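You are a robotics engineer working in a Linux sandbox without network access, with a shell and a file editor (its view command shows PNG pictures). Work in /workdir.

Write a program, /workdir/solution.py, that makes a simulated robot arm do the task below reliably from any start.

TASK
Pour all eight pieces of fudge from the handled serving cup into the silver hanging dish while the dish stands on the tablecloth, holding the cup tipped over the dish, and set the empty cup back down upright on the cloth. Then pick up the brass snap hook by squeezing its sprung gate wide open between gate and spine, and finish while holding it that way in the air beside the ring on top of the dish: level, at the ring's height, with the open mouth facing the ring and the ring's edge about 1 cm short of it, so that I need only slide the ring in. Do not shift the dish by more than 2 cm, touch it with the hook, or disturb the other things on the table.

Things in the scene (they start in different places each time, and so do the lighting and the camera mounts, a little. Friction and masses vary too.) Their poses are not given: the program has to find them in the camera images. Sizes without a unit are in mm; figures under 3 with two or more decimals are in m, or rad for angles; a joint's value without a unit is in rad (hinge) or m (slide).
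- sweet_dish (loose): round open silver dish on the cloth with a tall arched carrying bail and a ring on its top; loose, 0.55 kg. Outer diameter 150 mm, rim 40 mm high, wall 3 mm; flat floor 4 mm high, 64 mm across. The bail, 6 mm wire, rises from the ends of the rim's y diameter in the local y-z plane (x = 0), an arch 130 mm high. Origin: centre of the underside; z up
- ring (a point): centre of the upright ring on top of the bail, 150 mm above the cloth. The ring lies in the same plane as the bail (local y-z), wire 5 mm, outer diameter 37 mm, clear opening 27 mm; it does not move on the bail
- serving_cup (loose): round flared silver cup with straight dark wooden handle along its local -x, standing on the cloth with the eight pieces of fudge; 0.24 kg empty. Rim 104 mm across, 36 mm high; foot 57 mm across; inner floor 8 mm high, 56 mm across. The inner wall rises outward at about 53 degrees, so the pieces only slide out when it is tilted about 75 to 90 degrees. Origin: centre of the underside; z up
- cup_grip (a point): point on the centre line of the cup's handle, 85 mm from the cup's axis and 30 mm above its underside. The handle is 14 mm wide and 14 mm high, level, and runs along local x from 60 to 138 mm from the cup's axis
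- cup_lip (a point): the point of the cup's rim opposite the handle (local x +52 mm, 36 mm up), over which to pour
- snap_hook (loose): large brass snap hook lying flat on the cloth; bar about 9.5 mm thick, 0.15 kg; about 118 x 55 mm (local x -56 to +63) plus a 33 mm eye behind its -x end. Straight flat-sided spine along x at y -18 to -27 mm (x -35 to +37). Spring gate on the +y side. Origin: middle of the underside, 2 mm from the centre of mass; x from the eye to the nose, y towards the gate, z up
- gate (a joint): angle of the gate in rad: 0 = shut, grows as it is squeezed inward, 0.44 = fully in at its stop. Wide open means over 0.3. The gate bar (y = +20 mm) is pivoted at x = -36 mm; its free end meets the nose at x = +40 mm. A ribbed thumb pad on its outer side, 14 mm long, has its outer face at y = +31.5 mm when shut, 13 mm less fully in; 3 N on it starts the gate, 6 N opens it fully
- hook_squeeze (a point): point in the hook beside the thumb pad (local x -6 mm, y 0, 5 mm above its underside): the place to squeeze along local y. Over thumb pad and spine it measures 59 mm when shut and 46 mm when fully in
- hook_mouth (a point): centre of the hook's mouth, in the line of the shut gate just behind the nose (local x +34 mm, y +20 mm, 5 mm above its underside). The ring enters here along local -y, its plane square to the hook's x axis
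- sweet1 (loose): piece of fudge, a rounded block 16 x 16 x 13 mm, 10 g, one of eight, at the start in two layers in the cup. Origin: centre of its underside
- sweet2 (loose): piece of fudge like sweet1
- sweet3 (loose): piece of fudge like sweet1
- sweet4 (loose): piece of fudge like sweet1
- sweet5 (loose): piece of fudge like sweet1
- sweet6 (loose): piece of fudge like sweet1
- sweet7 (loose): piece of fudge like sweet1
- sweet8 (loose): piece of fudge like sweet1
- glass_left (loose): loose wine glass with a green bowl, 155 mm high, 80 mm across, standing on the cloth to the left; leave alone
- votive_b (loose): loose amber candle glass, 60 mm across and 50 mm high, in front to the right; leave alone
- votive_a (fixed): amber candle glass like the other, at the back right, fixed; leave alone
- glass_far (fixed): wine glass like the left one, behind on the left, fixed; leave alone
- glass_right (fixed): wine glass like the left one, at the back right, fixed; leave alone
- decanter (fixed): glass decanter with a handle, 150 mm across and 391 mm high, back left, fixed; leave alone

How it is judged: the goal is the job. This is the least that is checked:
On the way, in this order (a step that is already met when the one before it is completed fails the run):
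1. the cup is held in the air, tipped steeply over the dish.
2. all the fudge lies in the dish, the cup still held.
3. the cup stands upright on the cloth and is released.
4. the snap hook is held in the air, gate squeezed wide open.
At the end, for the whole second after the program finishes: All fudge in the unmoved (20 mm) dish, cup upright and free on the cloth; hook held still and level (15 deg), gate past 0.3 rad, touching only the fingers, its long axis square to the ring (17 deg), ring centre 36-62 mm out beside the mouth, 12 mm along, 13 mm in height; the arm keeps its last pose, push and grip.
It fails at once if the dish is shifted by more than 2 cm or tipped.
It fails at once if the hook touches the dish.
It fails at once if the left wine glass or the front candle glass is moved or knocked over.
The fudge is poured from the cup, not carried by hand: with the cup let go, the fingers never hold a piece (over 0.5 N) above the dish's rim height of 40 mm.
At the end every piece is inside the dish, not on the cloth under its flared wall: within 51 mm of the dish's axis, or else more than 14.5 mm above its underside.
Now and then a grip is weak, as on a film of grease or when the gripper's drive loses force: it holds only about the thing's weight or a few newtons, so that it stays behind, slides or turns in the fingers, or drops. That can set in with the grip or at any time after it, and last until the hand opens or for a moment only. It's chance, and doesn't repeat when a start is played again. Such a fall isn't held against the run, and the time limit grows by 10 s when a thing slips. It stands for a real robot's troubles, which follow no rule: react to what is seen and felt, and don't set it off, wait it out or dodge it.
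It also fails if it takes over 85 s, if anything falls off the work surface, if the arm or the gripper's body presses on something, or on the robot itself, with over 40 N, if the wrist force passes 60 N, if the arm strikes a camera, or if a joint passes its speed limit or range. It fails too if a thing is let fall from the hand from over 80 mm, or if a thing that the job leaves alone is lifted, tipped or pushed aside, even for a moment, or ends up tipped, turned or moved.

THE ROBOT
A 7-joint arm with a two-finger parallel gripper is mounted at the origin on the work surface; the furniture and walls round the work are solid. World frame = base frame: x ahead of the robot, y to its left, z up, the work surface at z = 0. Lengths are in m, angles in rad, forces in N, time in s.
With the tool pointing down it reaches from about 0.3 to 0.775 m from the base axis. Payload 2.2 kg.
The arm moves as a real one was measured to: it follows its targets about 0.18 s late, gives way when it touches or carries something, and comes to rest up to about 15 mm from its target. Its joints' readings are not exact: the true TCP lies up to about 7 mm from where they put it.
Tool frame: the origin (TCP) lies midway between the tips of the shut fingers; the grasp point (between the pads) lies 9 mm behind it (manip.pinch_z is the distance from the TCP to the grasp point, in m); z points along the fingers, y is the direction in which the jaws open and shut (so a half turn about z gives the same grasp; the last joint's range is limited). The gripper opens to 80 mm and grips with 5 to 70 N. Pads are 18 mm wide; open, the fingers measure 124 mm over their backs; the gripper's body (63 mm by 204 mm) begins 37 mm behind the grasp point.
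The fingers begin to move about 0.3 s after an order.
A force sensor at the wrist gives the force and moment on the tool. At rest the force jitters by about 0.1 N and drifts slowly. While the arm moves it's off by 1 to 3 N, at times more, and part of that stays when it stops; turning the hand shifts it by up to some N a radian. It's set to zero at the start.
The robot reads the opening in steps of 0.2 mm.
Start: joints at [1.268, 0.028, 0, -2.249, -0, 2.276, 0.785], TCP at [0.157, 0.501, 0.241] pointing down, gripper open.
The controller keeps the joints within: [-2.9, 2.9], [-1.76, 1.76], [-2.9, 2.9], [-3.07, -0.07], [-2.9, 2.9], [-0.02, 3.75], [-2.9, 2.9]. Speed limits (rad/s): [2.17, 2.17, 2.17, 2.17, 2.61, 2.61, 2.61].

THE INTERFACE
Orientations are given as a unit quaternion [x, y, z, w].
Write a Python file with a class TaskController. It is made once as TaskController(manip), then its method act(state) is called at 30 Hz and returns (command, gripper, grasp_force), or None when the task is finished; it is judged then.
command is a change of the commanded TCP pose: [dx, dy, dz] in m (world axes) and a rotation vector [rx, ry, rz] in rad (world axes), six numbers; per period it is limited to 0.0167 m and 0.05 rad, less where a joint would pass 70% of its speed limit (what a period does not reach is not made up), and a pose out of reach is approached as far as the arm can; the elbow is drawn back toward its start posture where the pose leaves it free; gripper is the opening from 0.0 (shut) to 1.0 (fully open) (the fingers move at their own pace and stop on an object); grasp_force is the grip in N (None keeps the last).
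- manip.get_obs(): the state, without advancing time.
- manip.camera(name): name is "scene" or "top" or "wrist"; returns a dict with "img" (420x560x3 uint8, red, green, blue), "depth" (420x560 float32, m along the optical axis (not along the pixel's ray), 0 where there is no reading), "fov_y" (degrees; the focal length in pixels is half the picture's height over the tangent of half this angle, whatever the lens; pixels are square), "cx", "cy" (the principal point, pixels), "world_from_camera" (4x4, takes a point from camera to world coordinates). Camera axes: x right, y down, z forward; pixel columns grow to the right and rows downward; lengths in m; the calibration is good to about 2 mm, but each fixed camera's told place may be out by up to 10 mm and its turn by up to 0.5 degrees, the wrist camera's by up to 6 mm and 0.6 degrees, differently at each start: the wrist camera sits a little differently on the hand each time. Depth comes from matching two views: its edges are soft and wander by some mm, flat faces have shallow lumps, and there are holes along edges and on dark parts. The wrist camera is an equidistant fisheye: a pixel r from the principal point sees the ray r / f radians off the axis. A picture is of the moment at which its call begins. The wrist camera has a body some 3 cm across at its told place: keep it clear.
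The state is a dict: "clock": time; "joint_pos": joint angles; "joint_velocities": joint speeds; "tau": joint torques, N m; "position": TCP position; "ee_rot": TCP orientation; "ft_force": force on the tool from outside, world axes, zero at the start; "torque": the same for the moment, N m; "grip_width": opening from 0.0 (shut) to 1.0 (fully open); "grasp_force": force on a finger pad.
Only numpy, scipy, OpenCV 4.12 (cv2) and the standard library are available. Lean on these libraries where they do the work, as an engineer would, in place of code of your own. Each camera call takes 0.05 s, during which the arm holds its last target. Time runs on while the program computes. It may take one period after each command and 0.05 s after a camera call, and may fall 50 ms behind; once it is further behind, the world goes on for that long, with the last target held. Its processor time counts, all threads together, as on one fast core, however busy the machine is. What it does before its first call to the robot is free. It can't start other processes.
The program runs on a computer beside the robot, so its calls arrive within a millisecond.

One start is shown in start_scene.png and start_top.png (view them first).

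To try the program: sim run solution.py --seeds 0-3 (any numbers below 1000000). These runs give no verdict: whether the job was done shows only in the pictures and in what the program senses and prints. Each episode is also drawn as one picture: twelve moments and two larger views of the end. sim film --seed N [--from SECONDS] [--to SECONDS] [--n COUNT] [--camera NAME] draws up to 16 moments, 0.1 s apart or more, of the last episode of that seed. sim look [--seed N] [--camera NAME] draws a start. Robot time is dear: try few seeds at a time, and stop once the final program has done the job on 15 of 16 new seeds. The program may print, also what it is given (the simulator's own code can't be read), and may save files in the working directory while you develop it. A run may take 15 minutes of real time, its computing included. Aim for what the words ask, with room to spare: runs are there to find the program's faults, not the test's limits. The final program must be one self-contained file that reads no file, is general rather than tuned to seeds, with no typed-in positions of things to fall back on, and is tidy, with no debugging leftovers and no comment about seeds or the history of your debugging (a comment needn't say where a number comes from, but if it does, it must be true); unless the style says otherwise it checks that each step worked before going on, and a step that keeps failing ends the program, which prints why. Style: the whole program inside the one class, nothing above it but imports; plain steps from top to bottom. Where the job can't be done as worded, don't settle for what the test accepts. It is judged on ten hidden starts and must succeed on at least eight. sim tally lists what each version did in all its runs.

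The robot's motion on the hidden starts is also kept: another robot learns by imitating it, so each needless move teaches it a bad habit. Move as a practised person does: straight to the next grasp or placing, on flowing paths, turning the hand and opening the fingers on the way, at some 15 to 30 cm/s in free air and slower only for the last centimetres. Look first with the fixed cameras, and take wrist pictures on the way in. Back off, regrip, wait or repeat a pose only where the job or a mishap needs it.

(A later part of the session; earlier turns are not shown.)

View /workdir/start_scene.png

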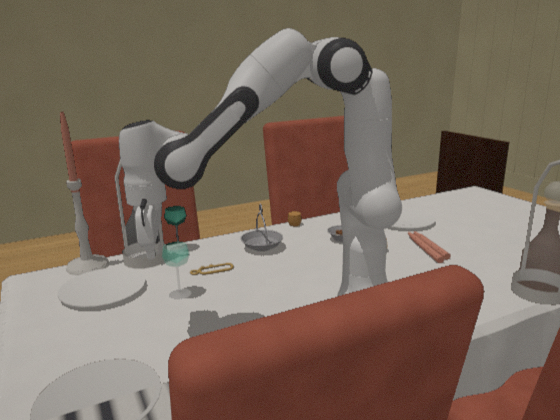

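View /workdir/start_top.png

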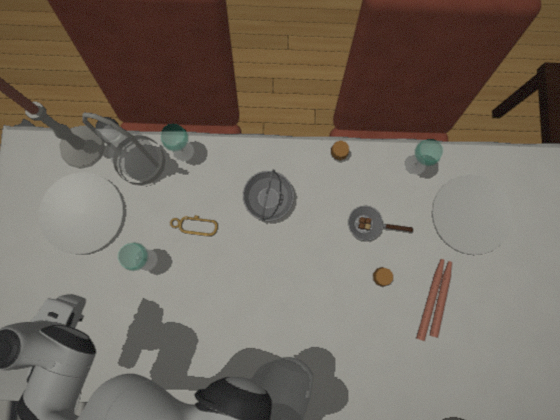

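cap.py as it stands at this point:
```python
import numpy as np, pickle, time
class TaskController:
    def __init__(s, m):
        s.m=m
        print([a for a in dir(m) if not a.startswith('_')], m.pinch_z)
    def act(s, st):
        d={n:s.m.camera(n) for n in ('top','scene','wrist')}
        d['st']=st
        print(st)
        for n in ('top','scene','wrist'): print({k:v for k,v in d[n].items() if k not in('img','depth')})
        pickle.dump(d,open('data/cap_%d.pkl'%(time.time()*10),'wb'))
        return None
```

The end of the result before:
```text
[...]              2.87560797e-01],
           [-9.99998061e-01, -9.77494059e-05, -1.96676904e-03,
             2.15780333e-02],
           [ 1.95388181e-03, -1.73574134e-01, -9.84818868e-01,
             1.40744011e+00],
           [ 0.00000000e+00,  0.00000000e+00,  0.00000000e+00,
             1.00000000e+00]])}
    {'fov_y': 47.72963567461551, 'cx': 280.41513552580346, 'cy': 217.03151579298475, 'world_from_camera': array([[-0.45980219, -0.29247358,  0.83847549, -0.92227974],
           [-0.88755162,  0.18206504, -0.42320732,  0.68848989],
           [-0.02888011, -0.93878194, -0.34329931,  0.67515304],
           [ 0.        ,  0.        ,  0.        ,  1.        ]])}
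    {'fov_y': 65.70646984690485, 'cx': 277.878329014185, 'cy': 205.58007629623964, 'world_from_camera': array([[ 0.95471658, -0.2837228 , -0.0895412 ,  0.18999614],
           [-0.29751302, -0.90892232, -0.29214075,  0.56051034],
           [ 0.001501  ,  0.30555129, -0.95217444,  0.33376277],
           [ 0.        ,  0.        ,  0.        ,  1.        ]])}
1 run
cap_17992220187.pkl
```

```bash
cd /workdir; python3 -c "
import cv2,numpy as np,pickle,glob
ims=[cv2.imread('pics/look_%d.png'%i) for i in range(1,7)]
print(ims[0].shape)
ims=[cv2.resize(i,(560,420)) for i in ims]
cv2.imwrite('m.png',np.vstack([np.hstack(ims[:3]),np.hstack(ims[3:])]))
d=pickle.load(open(glob.glob('data/cap*')[0],'rb'))
out=[]
for n in ('top','wrist'):
  c=d[n];D=c['depth'];T=c['world_from_camera'];f=210/np.tan(np.radians(c['fov_y']/2))
  v,u=np.mgrid[:420,:560];x=(u-c['cx'])/f;y=(v-c['cy'])/f
  if n=='wrist':
    r=np.hypot(x,y)+1e-9;k=np.tan(r)/r;x=x*k;y=y*k
  P=np.stack([x*D,y*D,D],-1)@T[:3,:3].T+T[:3,3]
  z=cv2.applyColorMap(np.clip((P[...,2]+.02)/.1*255,0,255).astype('u1'),cv2.COLORMAP_TURBO);z[D==0]=0
  out.append(np.hstack([c['img'][...,::-1],z]))
cv2.imwrite('m2.png',cv2.resize(np.vstack(out),None,fx=1.6,fy=1.6))
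"
```

View /workdir/m.png

View /workdir/m2.png

```text
(420, 560, 3)
```

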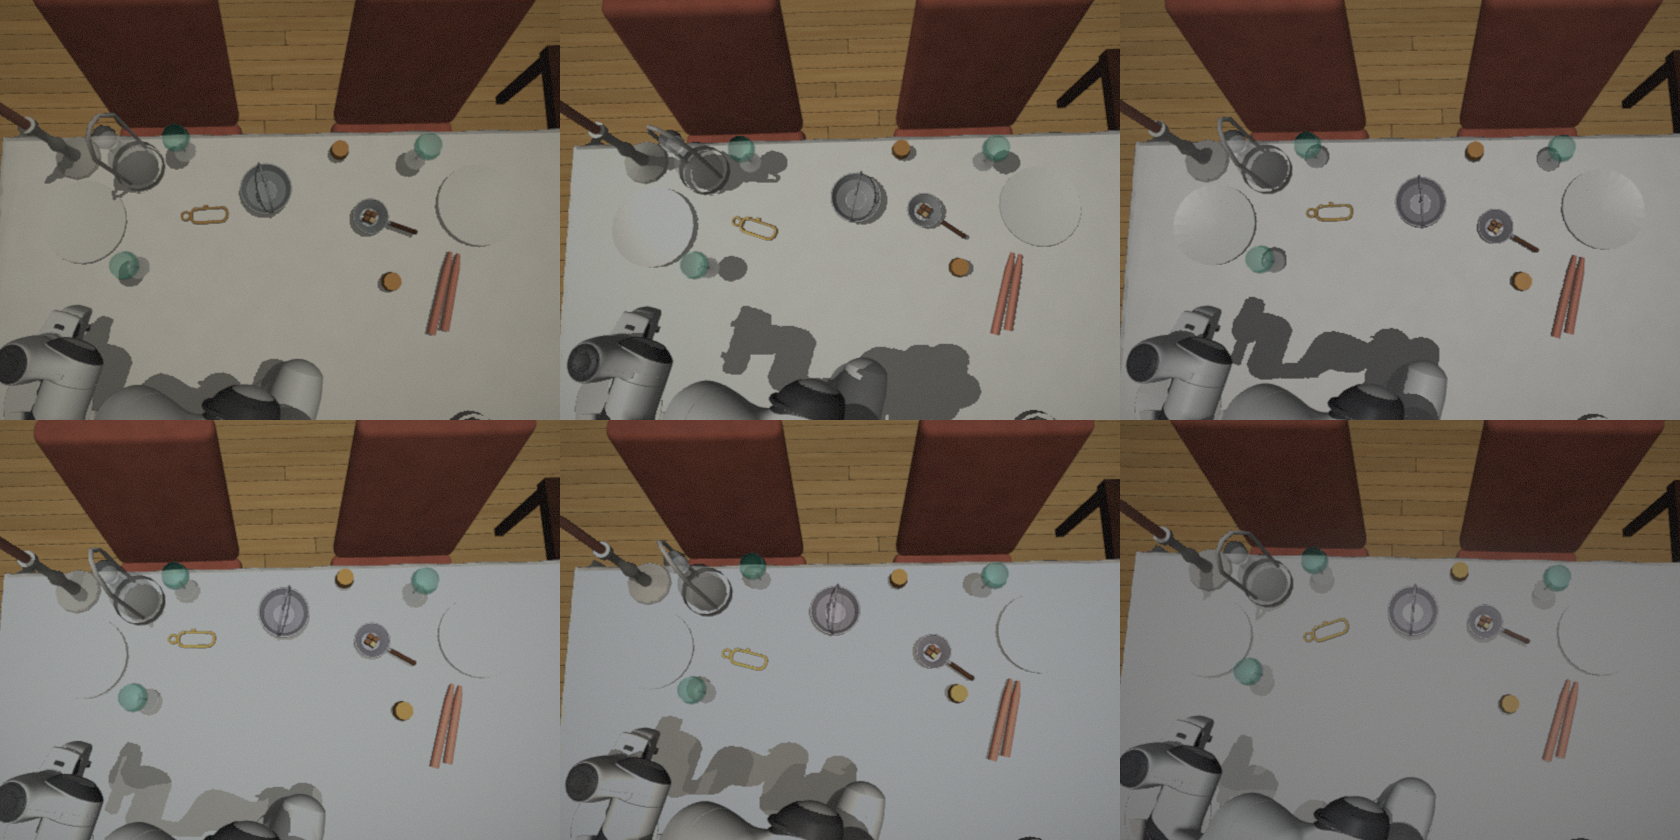

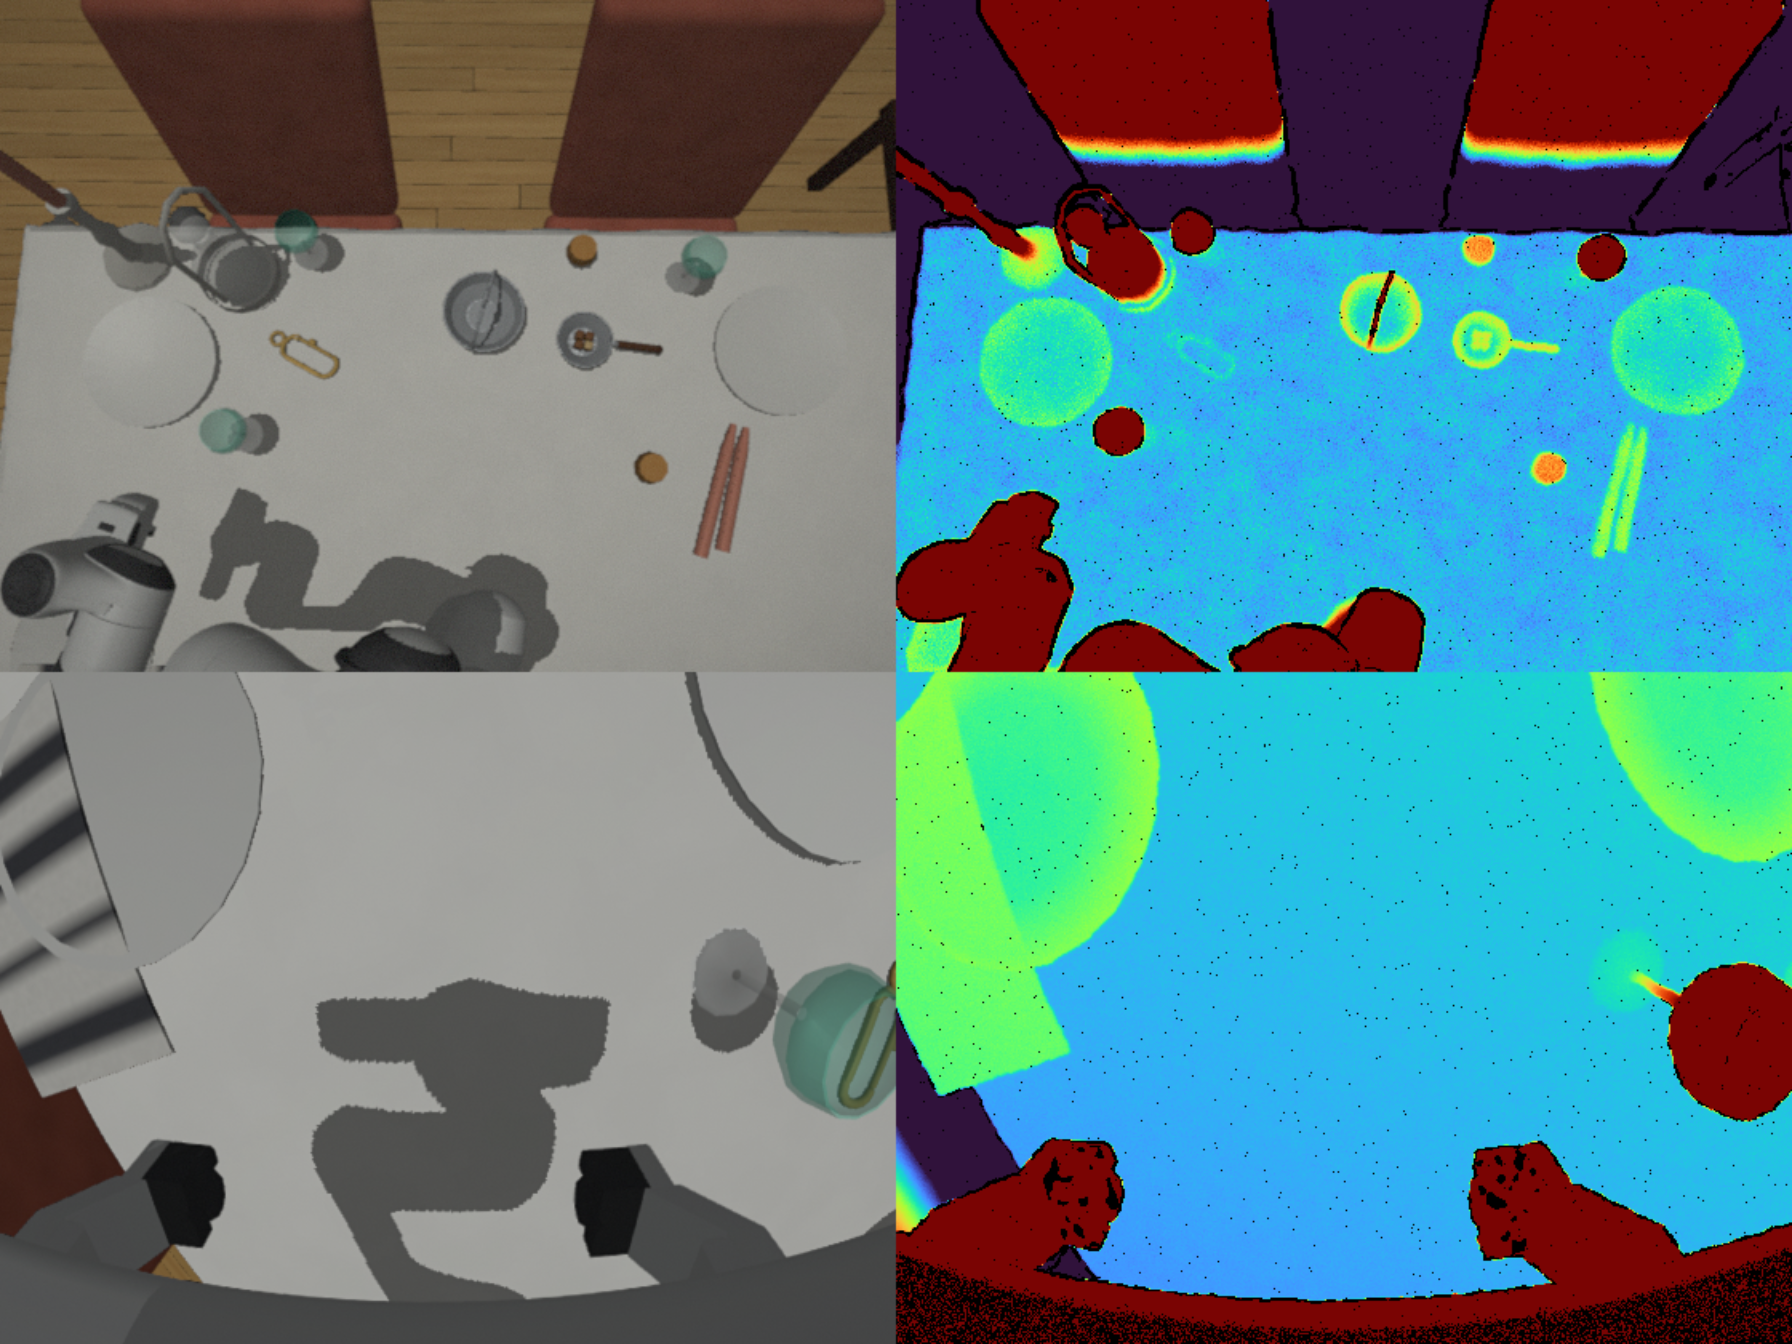

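```bash
cd /workdir; sed -i '/print/d' cap.py; sim run cap.py --seeds 1-7 | grep -c ran; cat > u.py <<'E'
import numpy as np,cv2,pickle,glob
from scipy.spatial.transform import Rotation as R
np.set_printoptions(precision=4,suppress=True,linewidth=160)
def rays(c,fish):
    f=210/np.tan(np.radians(c['fov_y']/2));v,u=np.mgrid[:420,:560];x=(u-c['cx'])/f;y=(v-c['cy'])/f
    if fish:
        r=np.hypot(x,y)+1e-9;k=np.tan(r)/r;x=x*k;y=y*k
    return np.stack([x,y,np.ones_like(x)],-1)
def cloud(c,fish,T=None):
    T=c['world_from_camera'] if T is None else T
    return (rays(c,fish)*c['depth'][...,None])@T[:3,:3].T+T[:3,3]
def tool(st):
    T=np.eye(4);T[:3,:3]=R.from_quat(st['ee_rot']).as_matrix();T[:3,3]=st['position'];return T
def col(z,lo,hi):
    return cv2.applyColorMap(np.clip((z-lo)/(hi-lo)*255,0,255).astype('u1'),cv2.COLORMAP_TURBO)
E
python3 -c "
from u import *
o=[];o2=[]
for f in sorted(glob.glob('data/cap*')):
  d=pickle.load(open(f,'rb'))
  c=d['wrist'];M=np.linalg.inv(tool(d['st']))@c['world_from_camera']
  print(M[:3,3],R.from_matrix(M[:3,:3]).as_rotvec(),c['fov_y'],c['cx'],c['cy'])
  for n in('wrist','top'):
    P=cloud(d[n],n=='wrist');m=(abs(P[...,2])<.015)&(d[n]['depth']>0);p=P[m];p0=p.mean(0)
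    for k in range(4):
      A=np.c_[p[:,:2]-p0[:2],np.ones(len(p))];w=np.linalg.lstsq(A,p[:,2],rcond=None)[0];r=p[:,2]-A@w;p=p[abs(r)<2.5*r.std()]
    print('   ',n,w,r.std())
  o.append(c['img'][270:400,:,::-1])
  Pt=cloud(c,1,M);z=col(Pt[...,2],-.05,.01);z[c['depth']==0]=0;o2.append(z[270:400])
  P=cloud(d['top'],0);
cv2.imwrite('m.png',cv2.resize(np.hstack([np.vstack(o),np.vstack(o2)]),None,fx=1.5,fy=1.5))
a=d['top']['img'][130:300,150:450,::-1];b=col(P[130:300,150:450,2],-.01,.08)
cv2.imwrite('m2.png',cv2.resize(np.vstack([a,b]),None,fx=4,fy=4,interpolation=0))
"
```

View /workdir/m.png

View /workdir/m2.png

```text
7
[ 0.0664  0.0142 -0.0916] [-0.2462 -0.2437  1.5564] 65.70646984690485 277.878329014185 205.58007629623964
    wrist [0.0119 0.0109 0.0055] 0.0006937302112445203
    top [-0.0006  0.001   0.0043] 0.0033531051072086472
[ 0.0664  0.0142 -0.0916] [-0.2462 -0.2437  1.5564] 65.70646984690485 277.878329014185 205.58007629623964
    wrist [0.0155 0.0089 0.005 ] 0.0006996773101757567
    top [-0.002  -0.0058  0.0031] 0.003413940245424838
[ 0.0664  0.0142 -0.0916] [-0.2462 -0.2437  1.5564] 65.70646984690485 277.878329014185 205.58007629623964
    wrist [0.0175 0.0085 0.0034] 0.0007048300873098635
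    top [-0.0006  0.0064 -0.0039] 0.0034469138181498897
[ 0.0664  0.0142 -0.0916] [-0.2462 -0.2437  1.5564] 65.70646984690485 277.878329014185 205.58007629623964
    wrist [0.0254 0.0089 0.0011] 0.0007604690492089173
    top [0.0025 0.0026 0.008 ] 0.003051610834155861
[ 0.0664  0.0142 -0.0916] [-0.2462 -0.2437  1.5564] 65.70646984690485 277.878329014185 205.58007629623964
    wrist [ 0.0151  0.0234 -0.0001] 0.0038887151025103054
    top [-0.      0.0006 -0.0102] 0.003029192027318319
[ 0.0664  0.0142 -0.0916] [-0.2462 -0.2437  1.5564] 65.70646984690485 277.878329014185 205.58007629623964
    wrist [0.0187 0.022  0.    ] 0.003360470583819978
    top [-0.0004  0.0002 -0.0043] 0.003583792052971681
[ 0.0664  0.0142 -0.0916] [-0.2462 -0.2437  1.5564] 65.70646984690485 277.878329014185 205.58007629623964
    wrist [0.0165 0.0082 0.006 ] 0.0006957563407841607
    top [ 0.0029 -0.0046  0.0024] 0.003449579326124984
[ 0.0664  0.0142 -0.0916] [-0.2462 -0.2436  1.5564] 65.70646984690485 277.878329014185 205.58007629623964
    wrist [0.0204 0.004  0.003 ] 0.0007085164578124915
    top [ 0.0088  0.0015 -0.0003] 0.0033420078608945403
```

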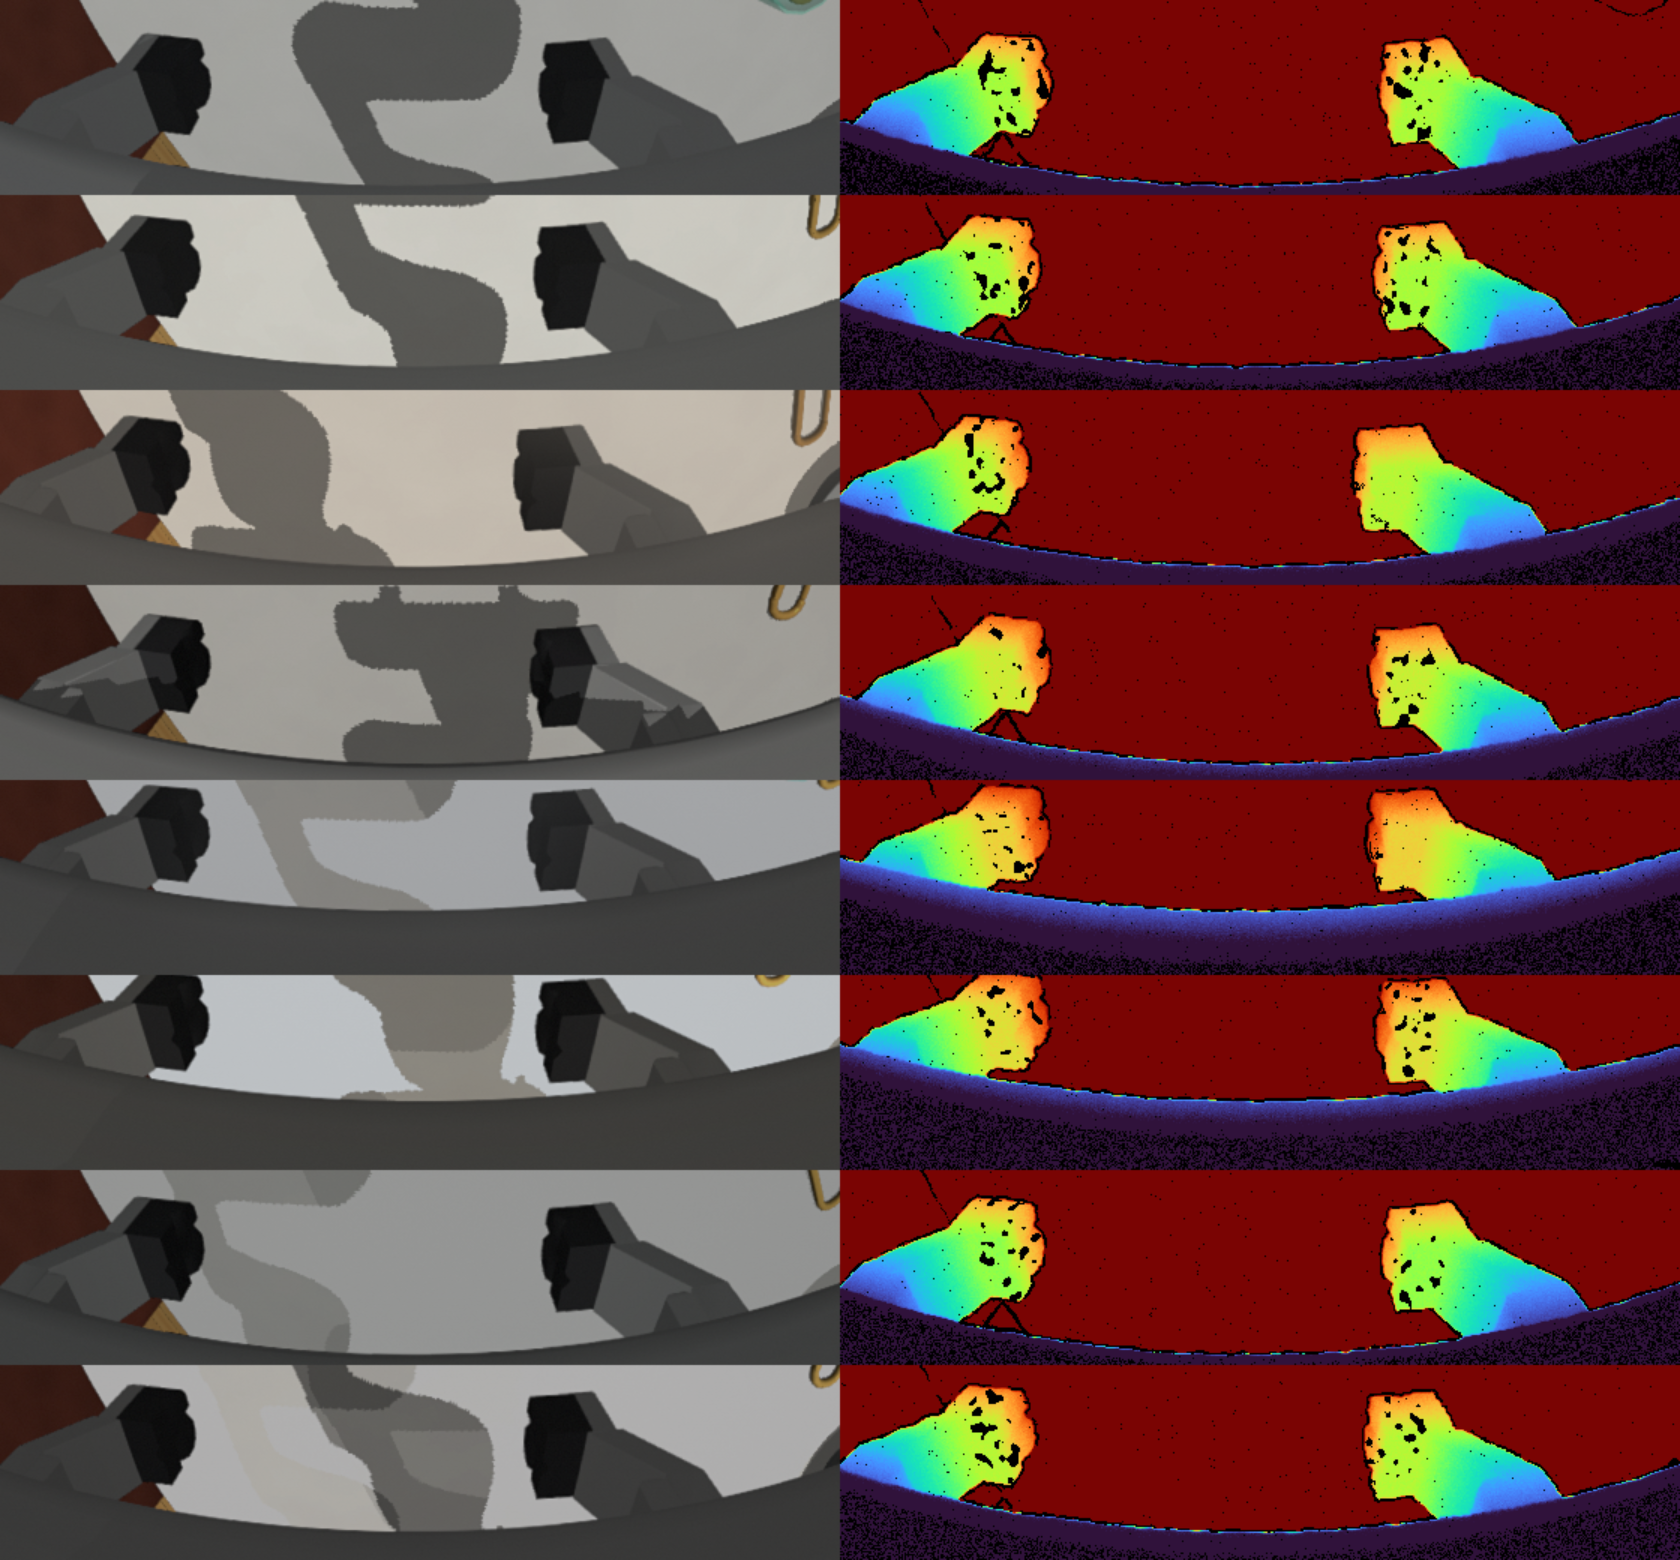

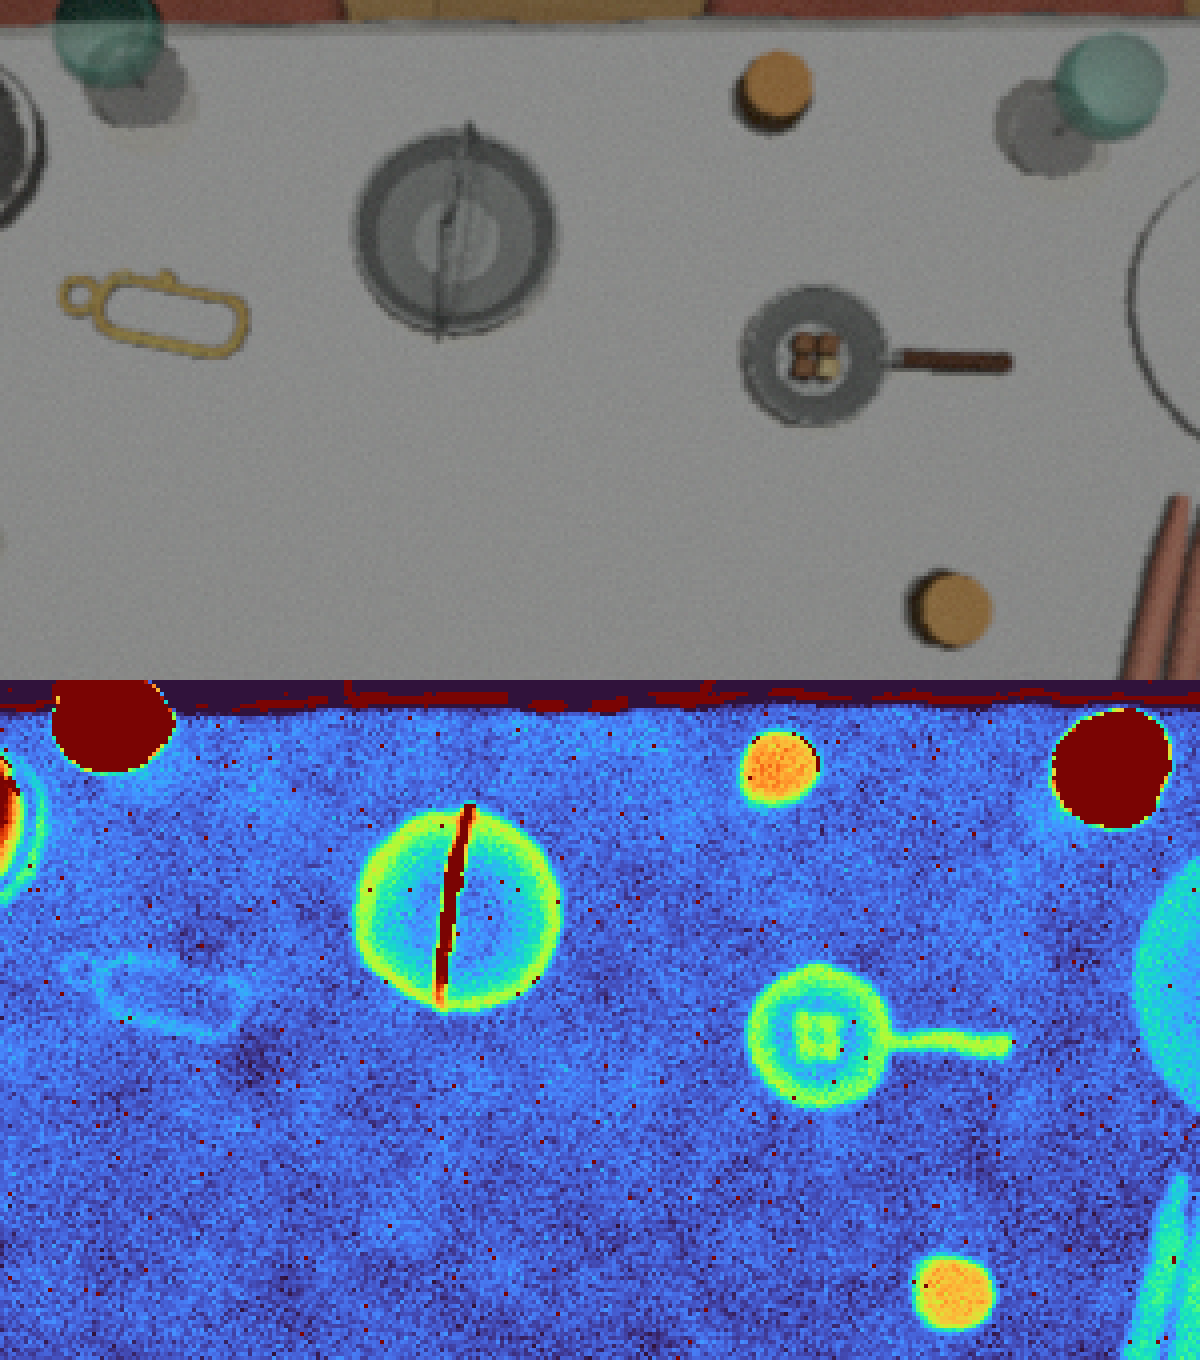

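```bash
cd /workdir; rm pics/*; for s in $(seq 10 39); do sim look --seed $s --camera top; done | awk '{print $2}' > l.txt; python3 -c "
from u import *
ims=[cv2.imread(l.strip())[125:315,100:460] for l in open('l.txt')]
cv2.imwrite('m.png',np.vstack([np.hstack(ims[i:i+5]) for i in range(0,30,5)]))
im=np.full((900,1800,3),255,'u1')
for k,f in enumerate(sorted(glob.glob('data/cap*'))[:1]):
  d=pickle.load(open(f,'rb'));c=d['wrist'];M=np.linalg.inv(tool(d['st']))@c['world_from_camera']
  P=cloud(c,1,M)[(c['depth']>0)&(c['depth']<.14)]
  for p in P: 
    im[int(np.clip(700+p[2]*7000,0,899)),int(np.clip(200+p[0]*7000,0,1799))]=0
    im[int(np.clip(700+p[2]*7000,0,899)),int(np.clip(1200+p[1]*7000,0,1799))]=0
im[::70,::3]=(0,0,255);im[::3,60::70]=(0,0,255)
cv2.imwrite('m2.png',im)
"
```

View /workdir/m.png

View /workdir/m2.png

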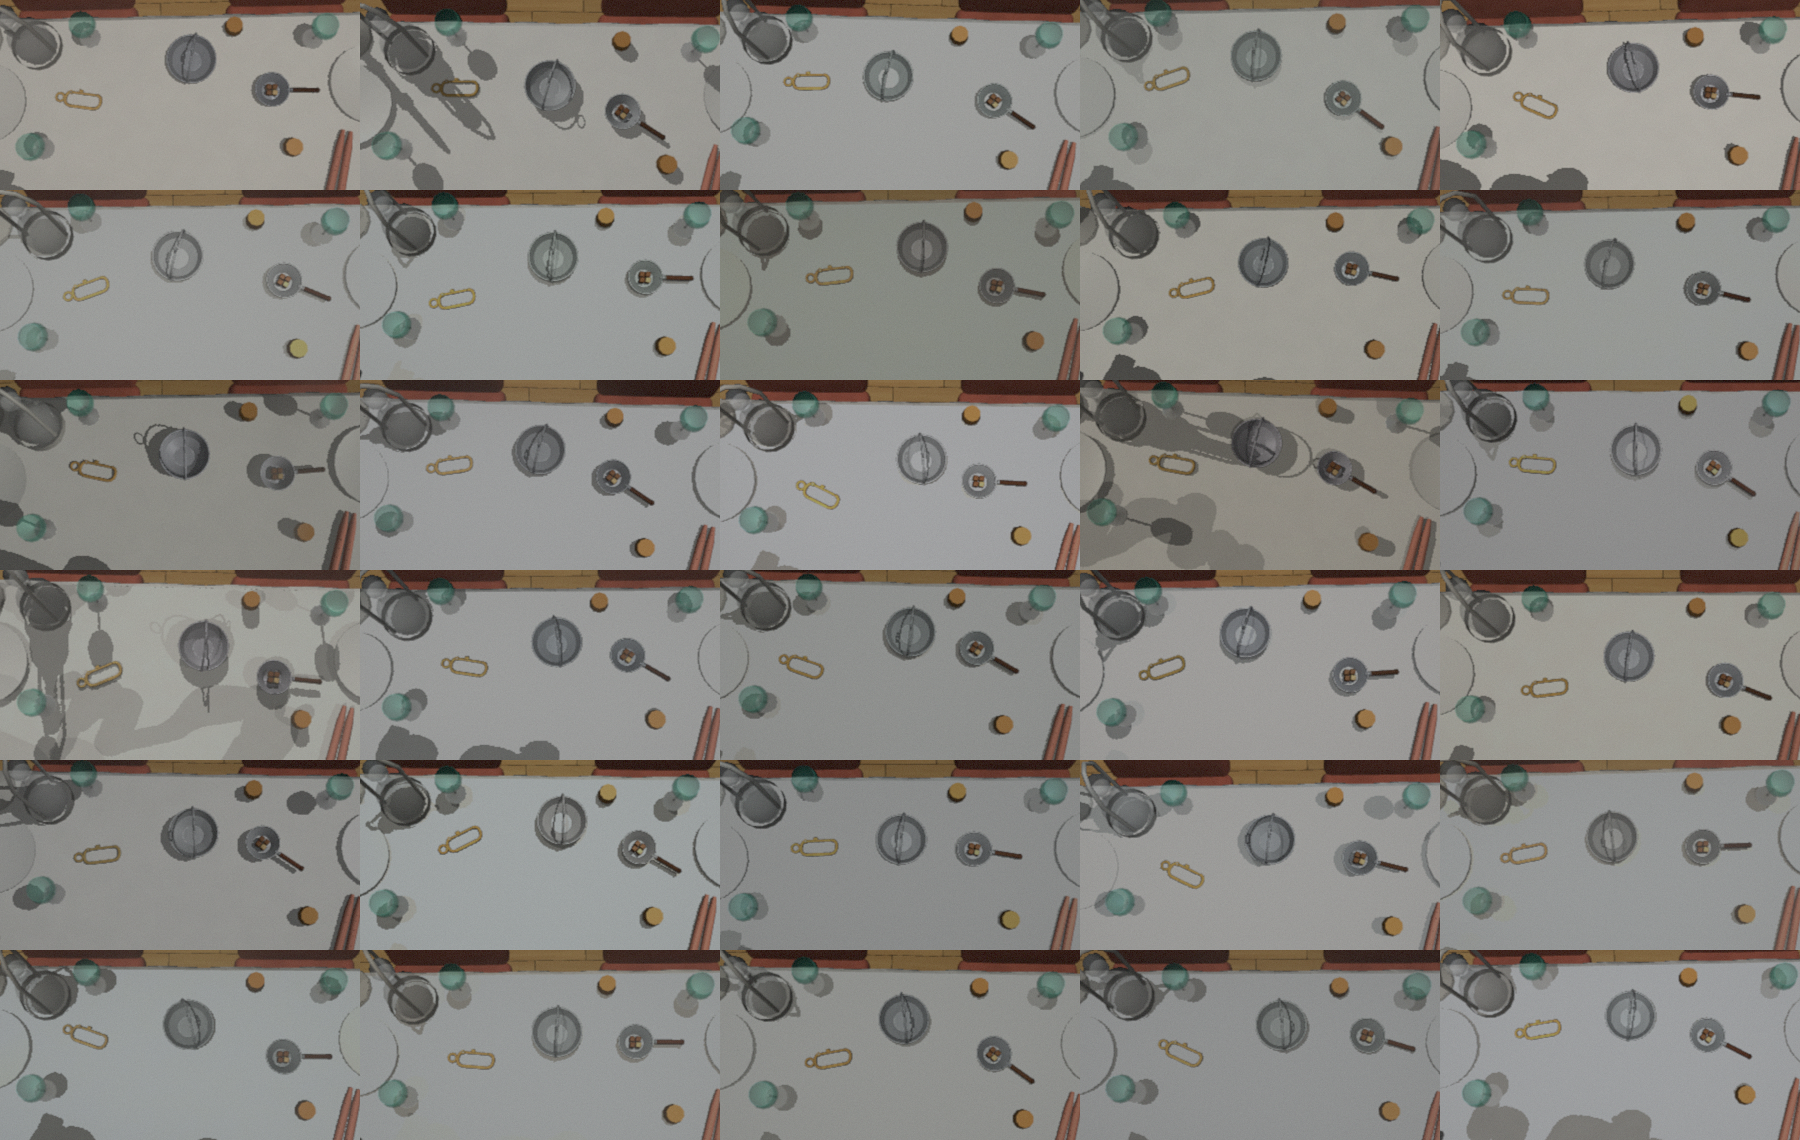

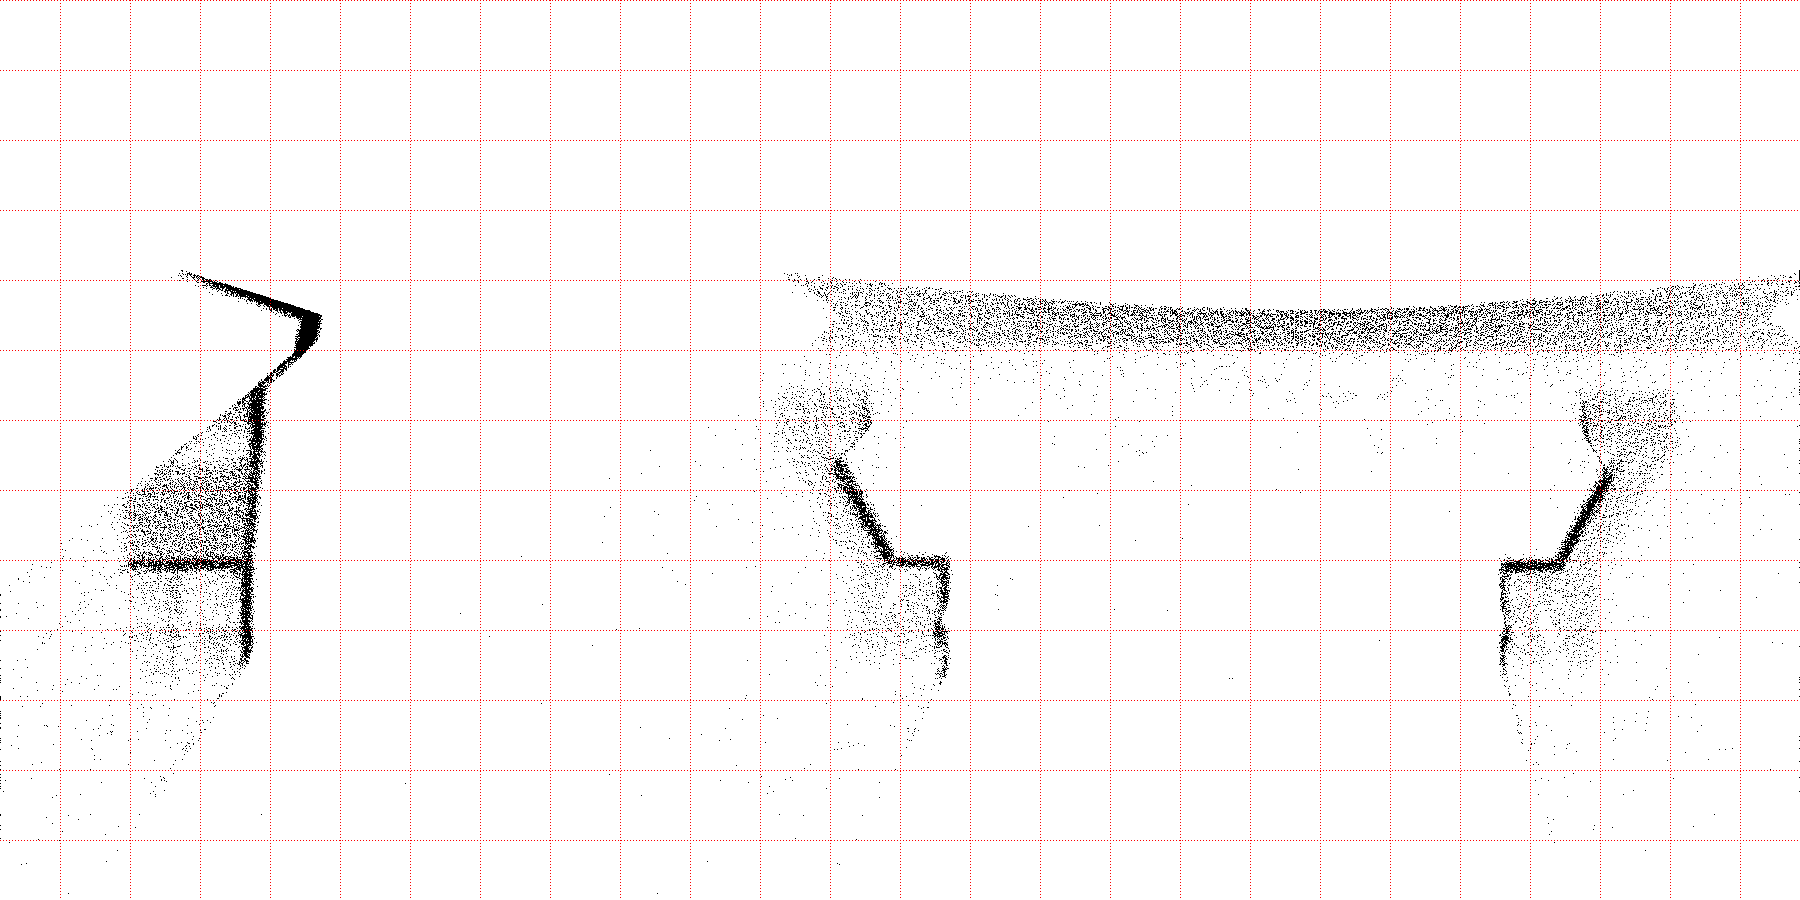

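```bash
cd /workdir; python3 -c "
from u import *
fs=sorted(glob.glob('data/cap*'))
d=pickle.load(open(fs[1],'rb'))
out=[]
for n in('top','scene'):
  P=cloud(d[n],0)[d[n]['depth']>0];P=P[(P[:,2]>-.02)&(P[:,2]<.45)&(P[:,0]>.2)&(P[:,0]<.8)&(abs(P[:,1])<.7)];P=P[np.argsort(P[:,2])]
  im=np.zeros((720,1680,3),'u1');C=col(P[:,2:],0,.25)[:,0]
  for p,c in zip(P,C): cv2.circle(im,(int((.7-p[1])*1200),int((.8-p[0])*1200)),2,c.tolist(),-1)
  im[::120]=255;im[:,::120]=255;out.append(im)
cv2.imwrite('m.png',np.vstack(out))
cv2.imwrite('m2.png',cv2.resize(d['scene']['img'][100:320,40:300,::-1],None,fx=4,fy=4))
"
```

View /workdir/m.png

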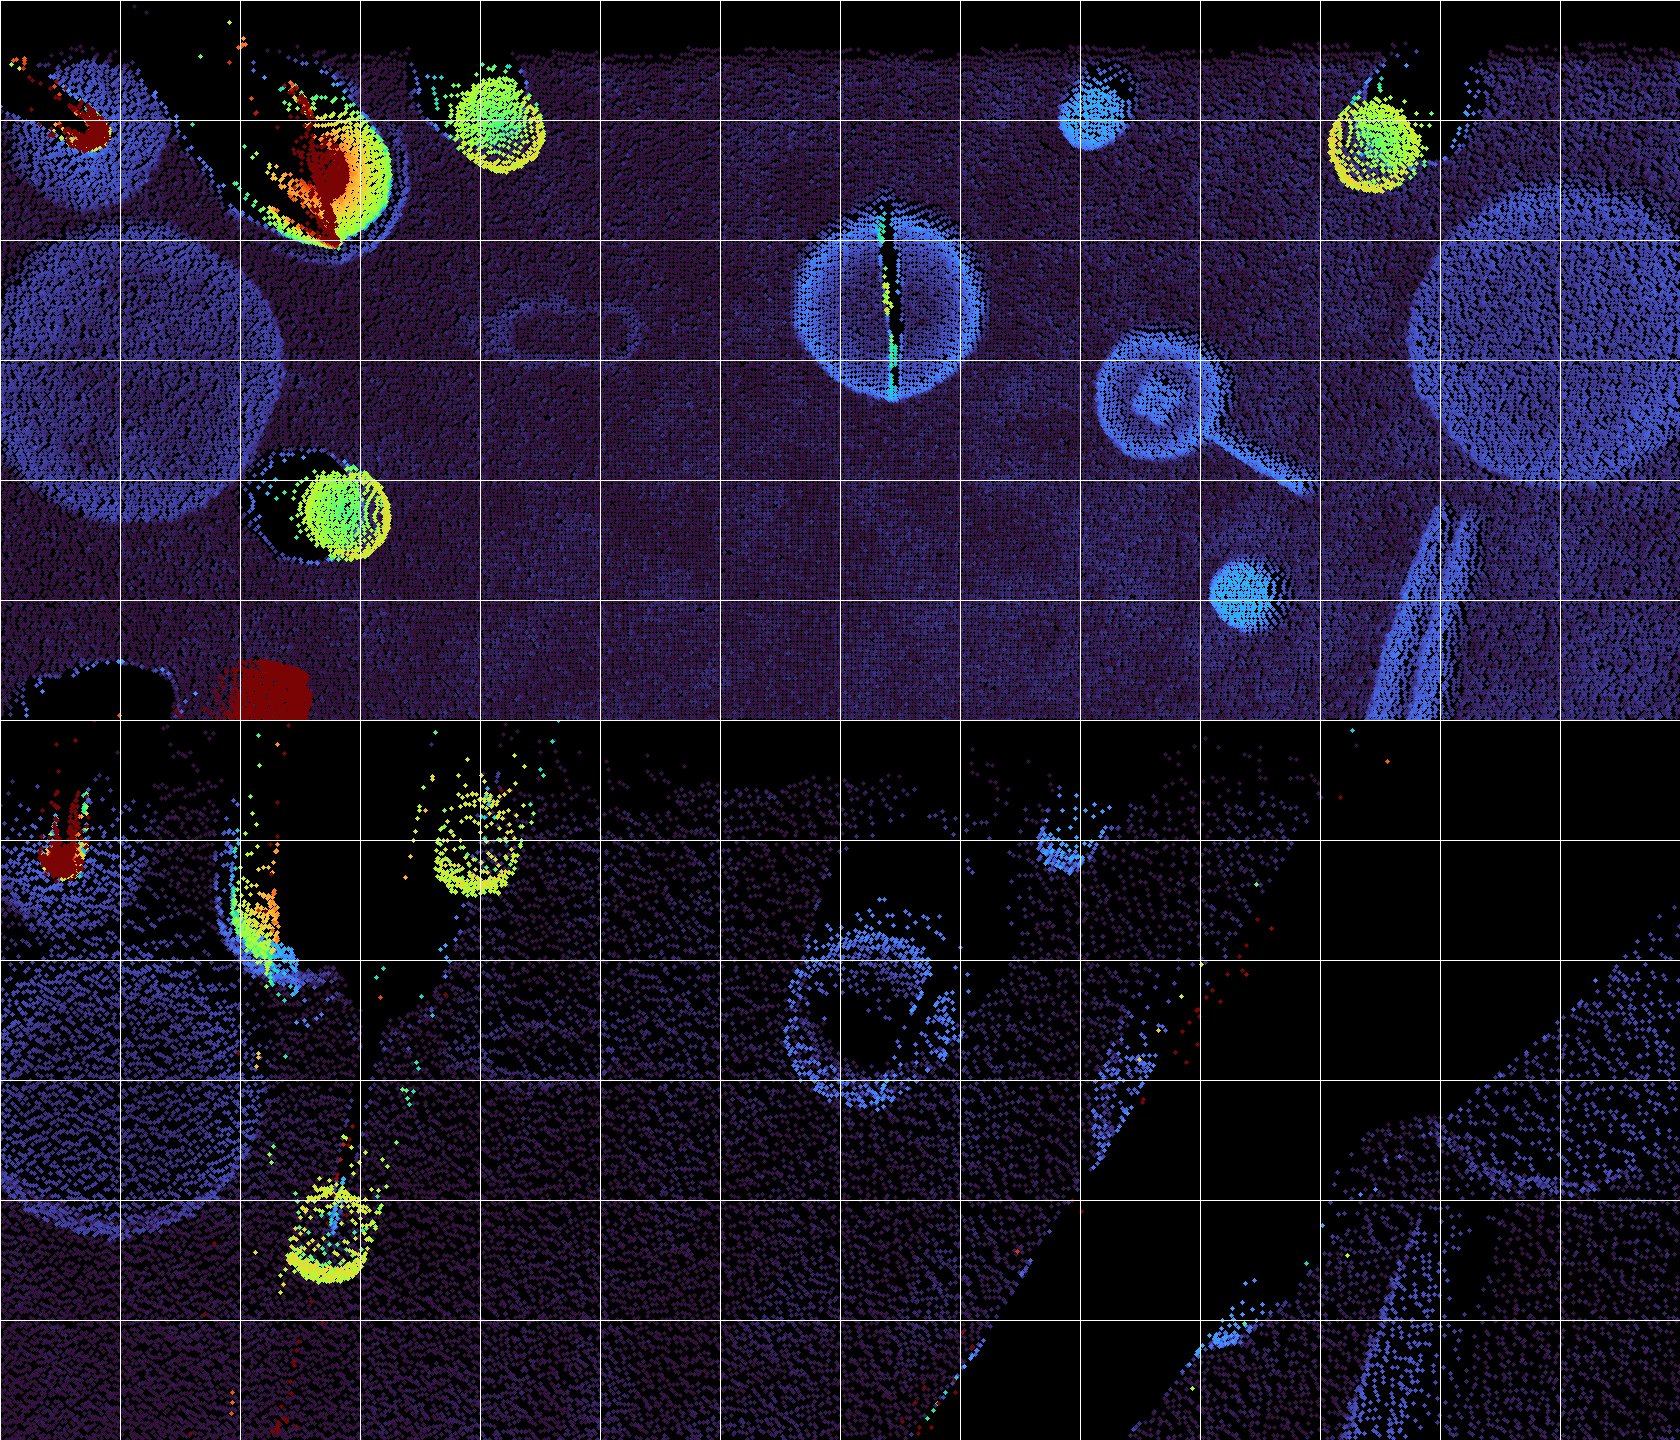

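```bash
cd /workdir; for s in 11 12 13 20 21 23 25 31; do sim run cap.py --seeds $s | grep -c ran; done >/dev/null; ls data | wc -l
cat > top.py <<'E'
from u import *
import time
from scipy.spatial import cKDTree
def survey(c):
    P=cloud(c,0);ok=(c['depth']>0)
    zone=ok&(P[...,0]>.25)&(P[...,0]<.74)&(abs(P[...,1])<.5)
    p=P[zone][::5];keep=abs(p[:,2]-np.median(p[:,2]))<.012
    for k in range(3):
        A=np.c_[p[:,:2],np.ones(len(p))];w=np.linalg.lstsq(A[keep],p[keep,2],rcond=None)[0];keep=abs(p[:,2]-A@w)<.007
    P[...,2]-=P[...,:2]@w[:2]+w[2]
    return P,zone
o=[]
for f in sorted(glob.glob('data/cap*')):
    d=pickle.load(open(f,'rb'));c=d['top'];P,zone=survey(c)
    im=c['img'].astype(float);cloth=np.median(im[zone&(abs(P[...,2])<.005)],0);n=im/cloth
    warm=(n[...,0]-n[...,2])/(n[...,0]+n[...,2]+.02)
    m=(warm>.14)&zone&(P[...,2]<.02)
    N,L,S,_=cv2.connectedComponentsWithStats(m.astype('u1'))
    for i in range(1,N):
        if S[i,4]>60:
            q=P[L==i];(cx,cy),wh,a=cv2.minAreaRect((q[:,:2]*1000).astype('f4'));
            if cy>100:
                T=P[zone&(P[...,2]>.045)&(P[...,0]>.6)&(P[...,1]>.2)];
                print(S[i,4],np.round([cx,cy,*wh,a]),cloth, 'glass',np.percentile(T[(T[:,1]<.34)&(T[:,2]>.12),0],1),np.median(T[(T[:,1]<.34)&(T[:,2]>.12),1]))
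    o.append(np.hstack([c['img'][150:290,140:440,::-1],col(warm,0,.5)[150:290,140:440]]))
cv2.imwrite('m.png',np.vstack([np.hstack(o[i:i+3]) for i in range(0,15,3)]))
E
python3 top.py
```

View /workdir/m.png

```text
16
276 [517. 311. 144.  56.  61.] [157. 156. 150.] glass 0.6779521132803166 0.3070566520738769
260 [525. 241. 144.  57.  89.] [157. 156. 152.] glass 0.657358080398335 0.2849584588425749
274 [499. 255. 140.  56.  89.] [152. 149. 138.] glass 0.6625945730531022 0.30655855228595796
272 [491. 293. 145.  57.  70.] [163. 162. 154.] glass 0.6605892132765585 0.30665300285688846
323 [533. 286. 145.  57.  88.] [157. 160. 160.] glass 0.6563957850228075 0.3043401100063788
297 [460. 318. 147.  58.  75.] [152. 155. 157.] glass 0.6728363284368604 0.2743972400582705
264 [515. 245.  58. 142.  18.] [133. 133. 132.] glass 0.6592072009450438 0.2653160885329449
299 [535. 277. 143.  58.  79.] [137. 137. 136.] glass 0.6726693632011227 0.2876910386000995
278 [533. 289.  57. 145.   0.] [156. 155. 149.] glass 0.6584555138380737 0.29191414039736874
279 [543. 316.  56. 144.   0.] [156. 156. 154.] glass 0.6699394477763377 0.30750585376546885
260 [548. 323.  58. 142.   9.] [153. 154. 148.] glass 0.6782184828717347 0.3028864986816878
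282 [519. 265. 145.  57.  76.] [138. 137. 131.] glass 0.6552690835056167 0.28042401883484747
262 [555. 303.  56. 143.  12.] [154. 155. 155.] glass 0.6608798535337066 0.303649062363032
278 [528. 271. 144.  56.  81.] [141. 138. 129.] glass 0.6625508193239018 0.2760141085147242
285 [451. 254.  59. 143.  23.] [155. 154. 147.] glass 0.6477743354093215 0.27208533158832443
302 [558. 268.  60. 145.  27.] [156. 161. 161.] glass 0.6712928752536287 0.2861798885634918
```

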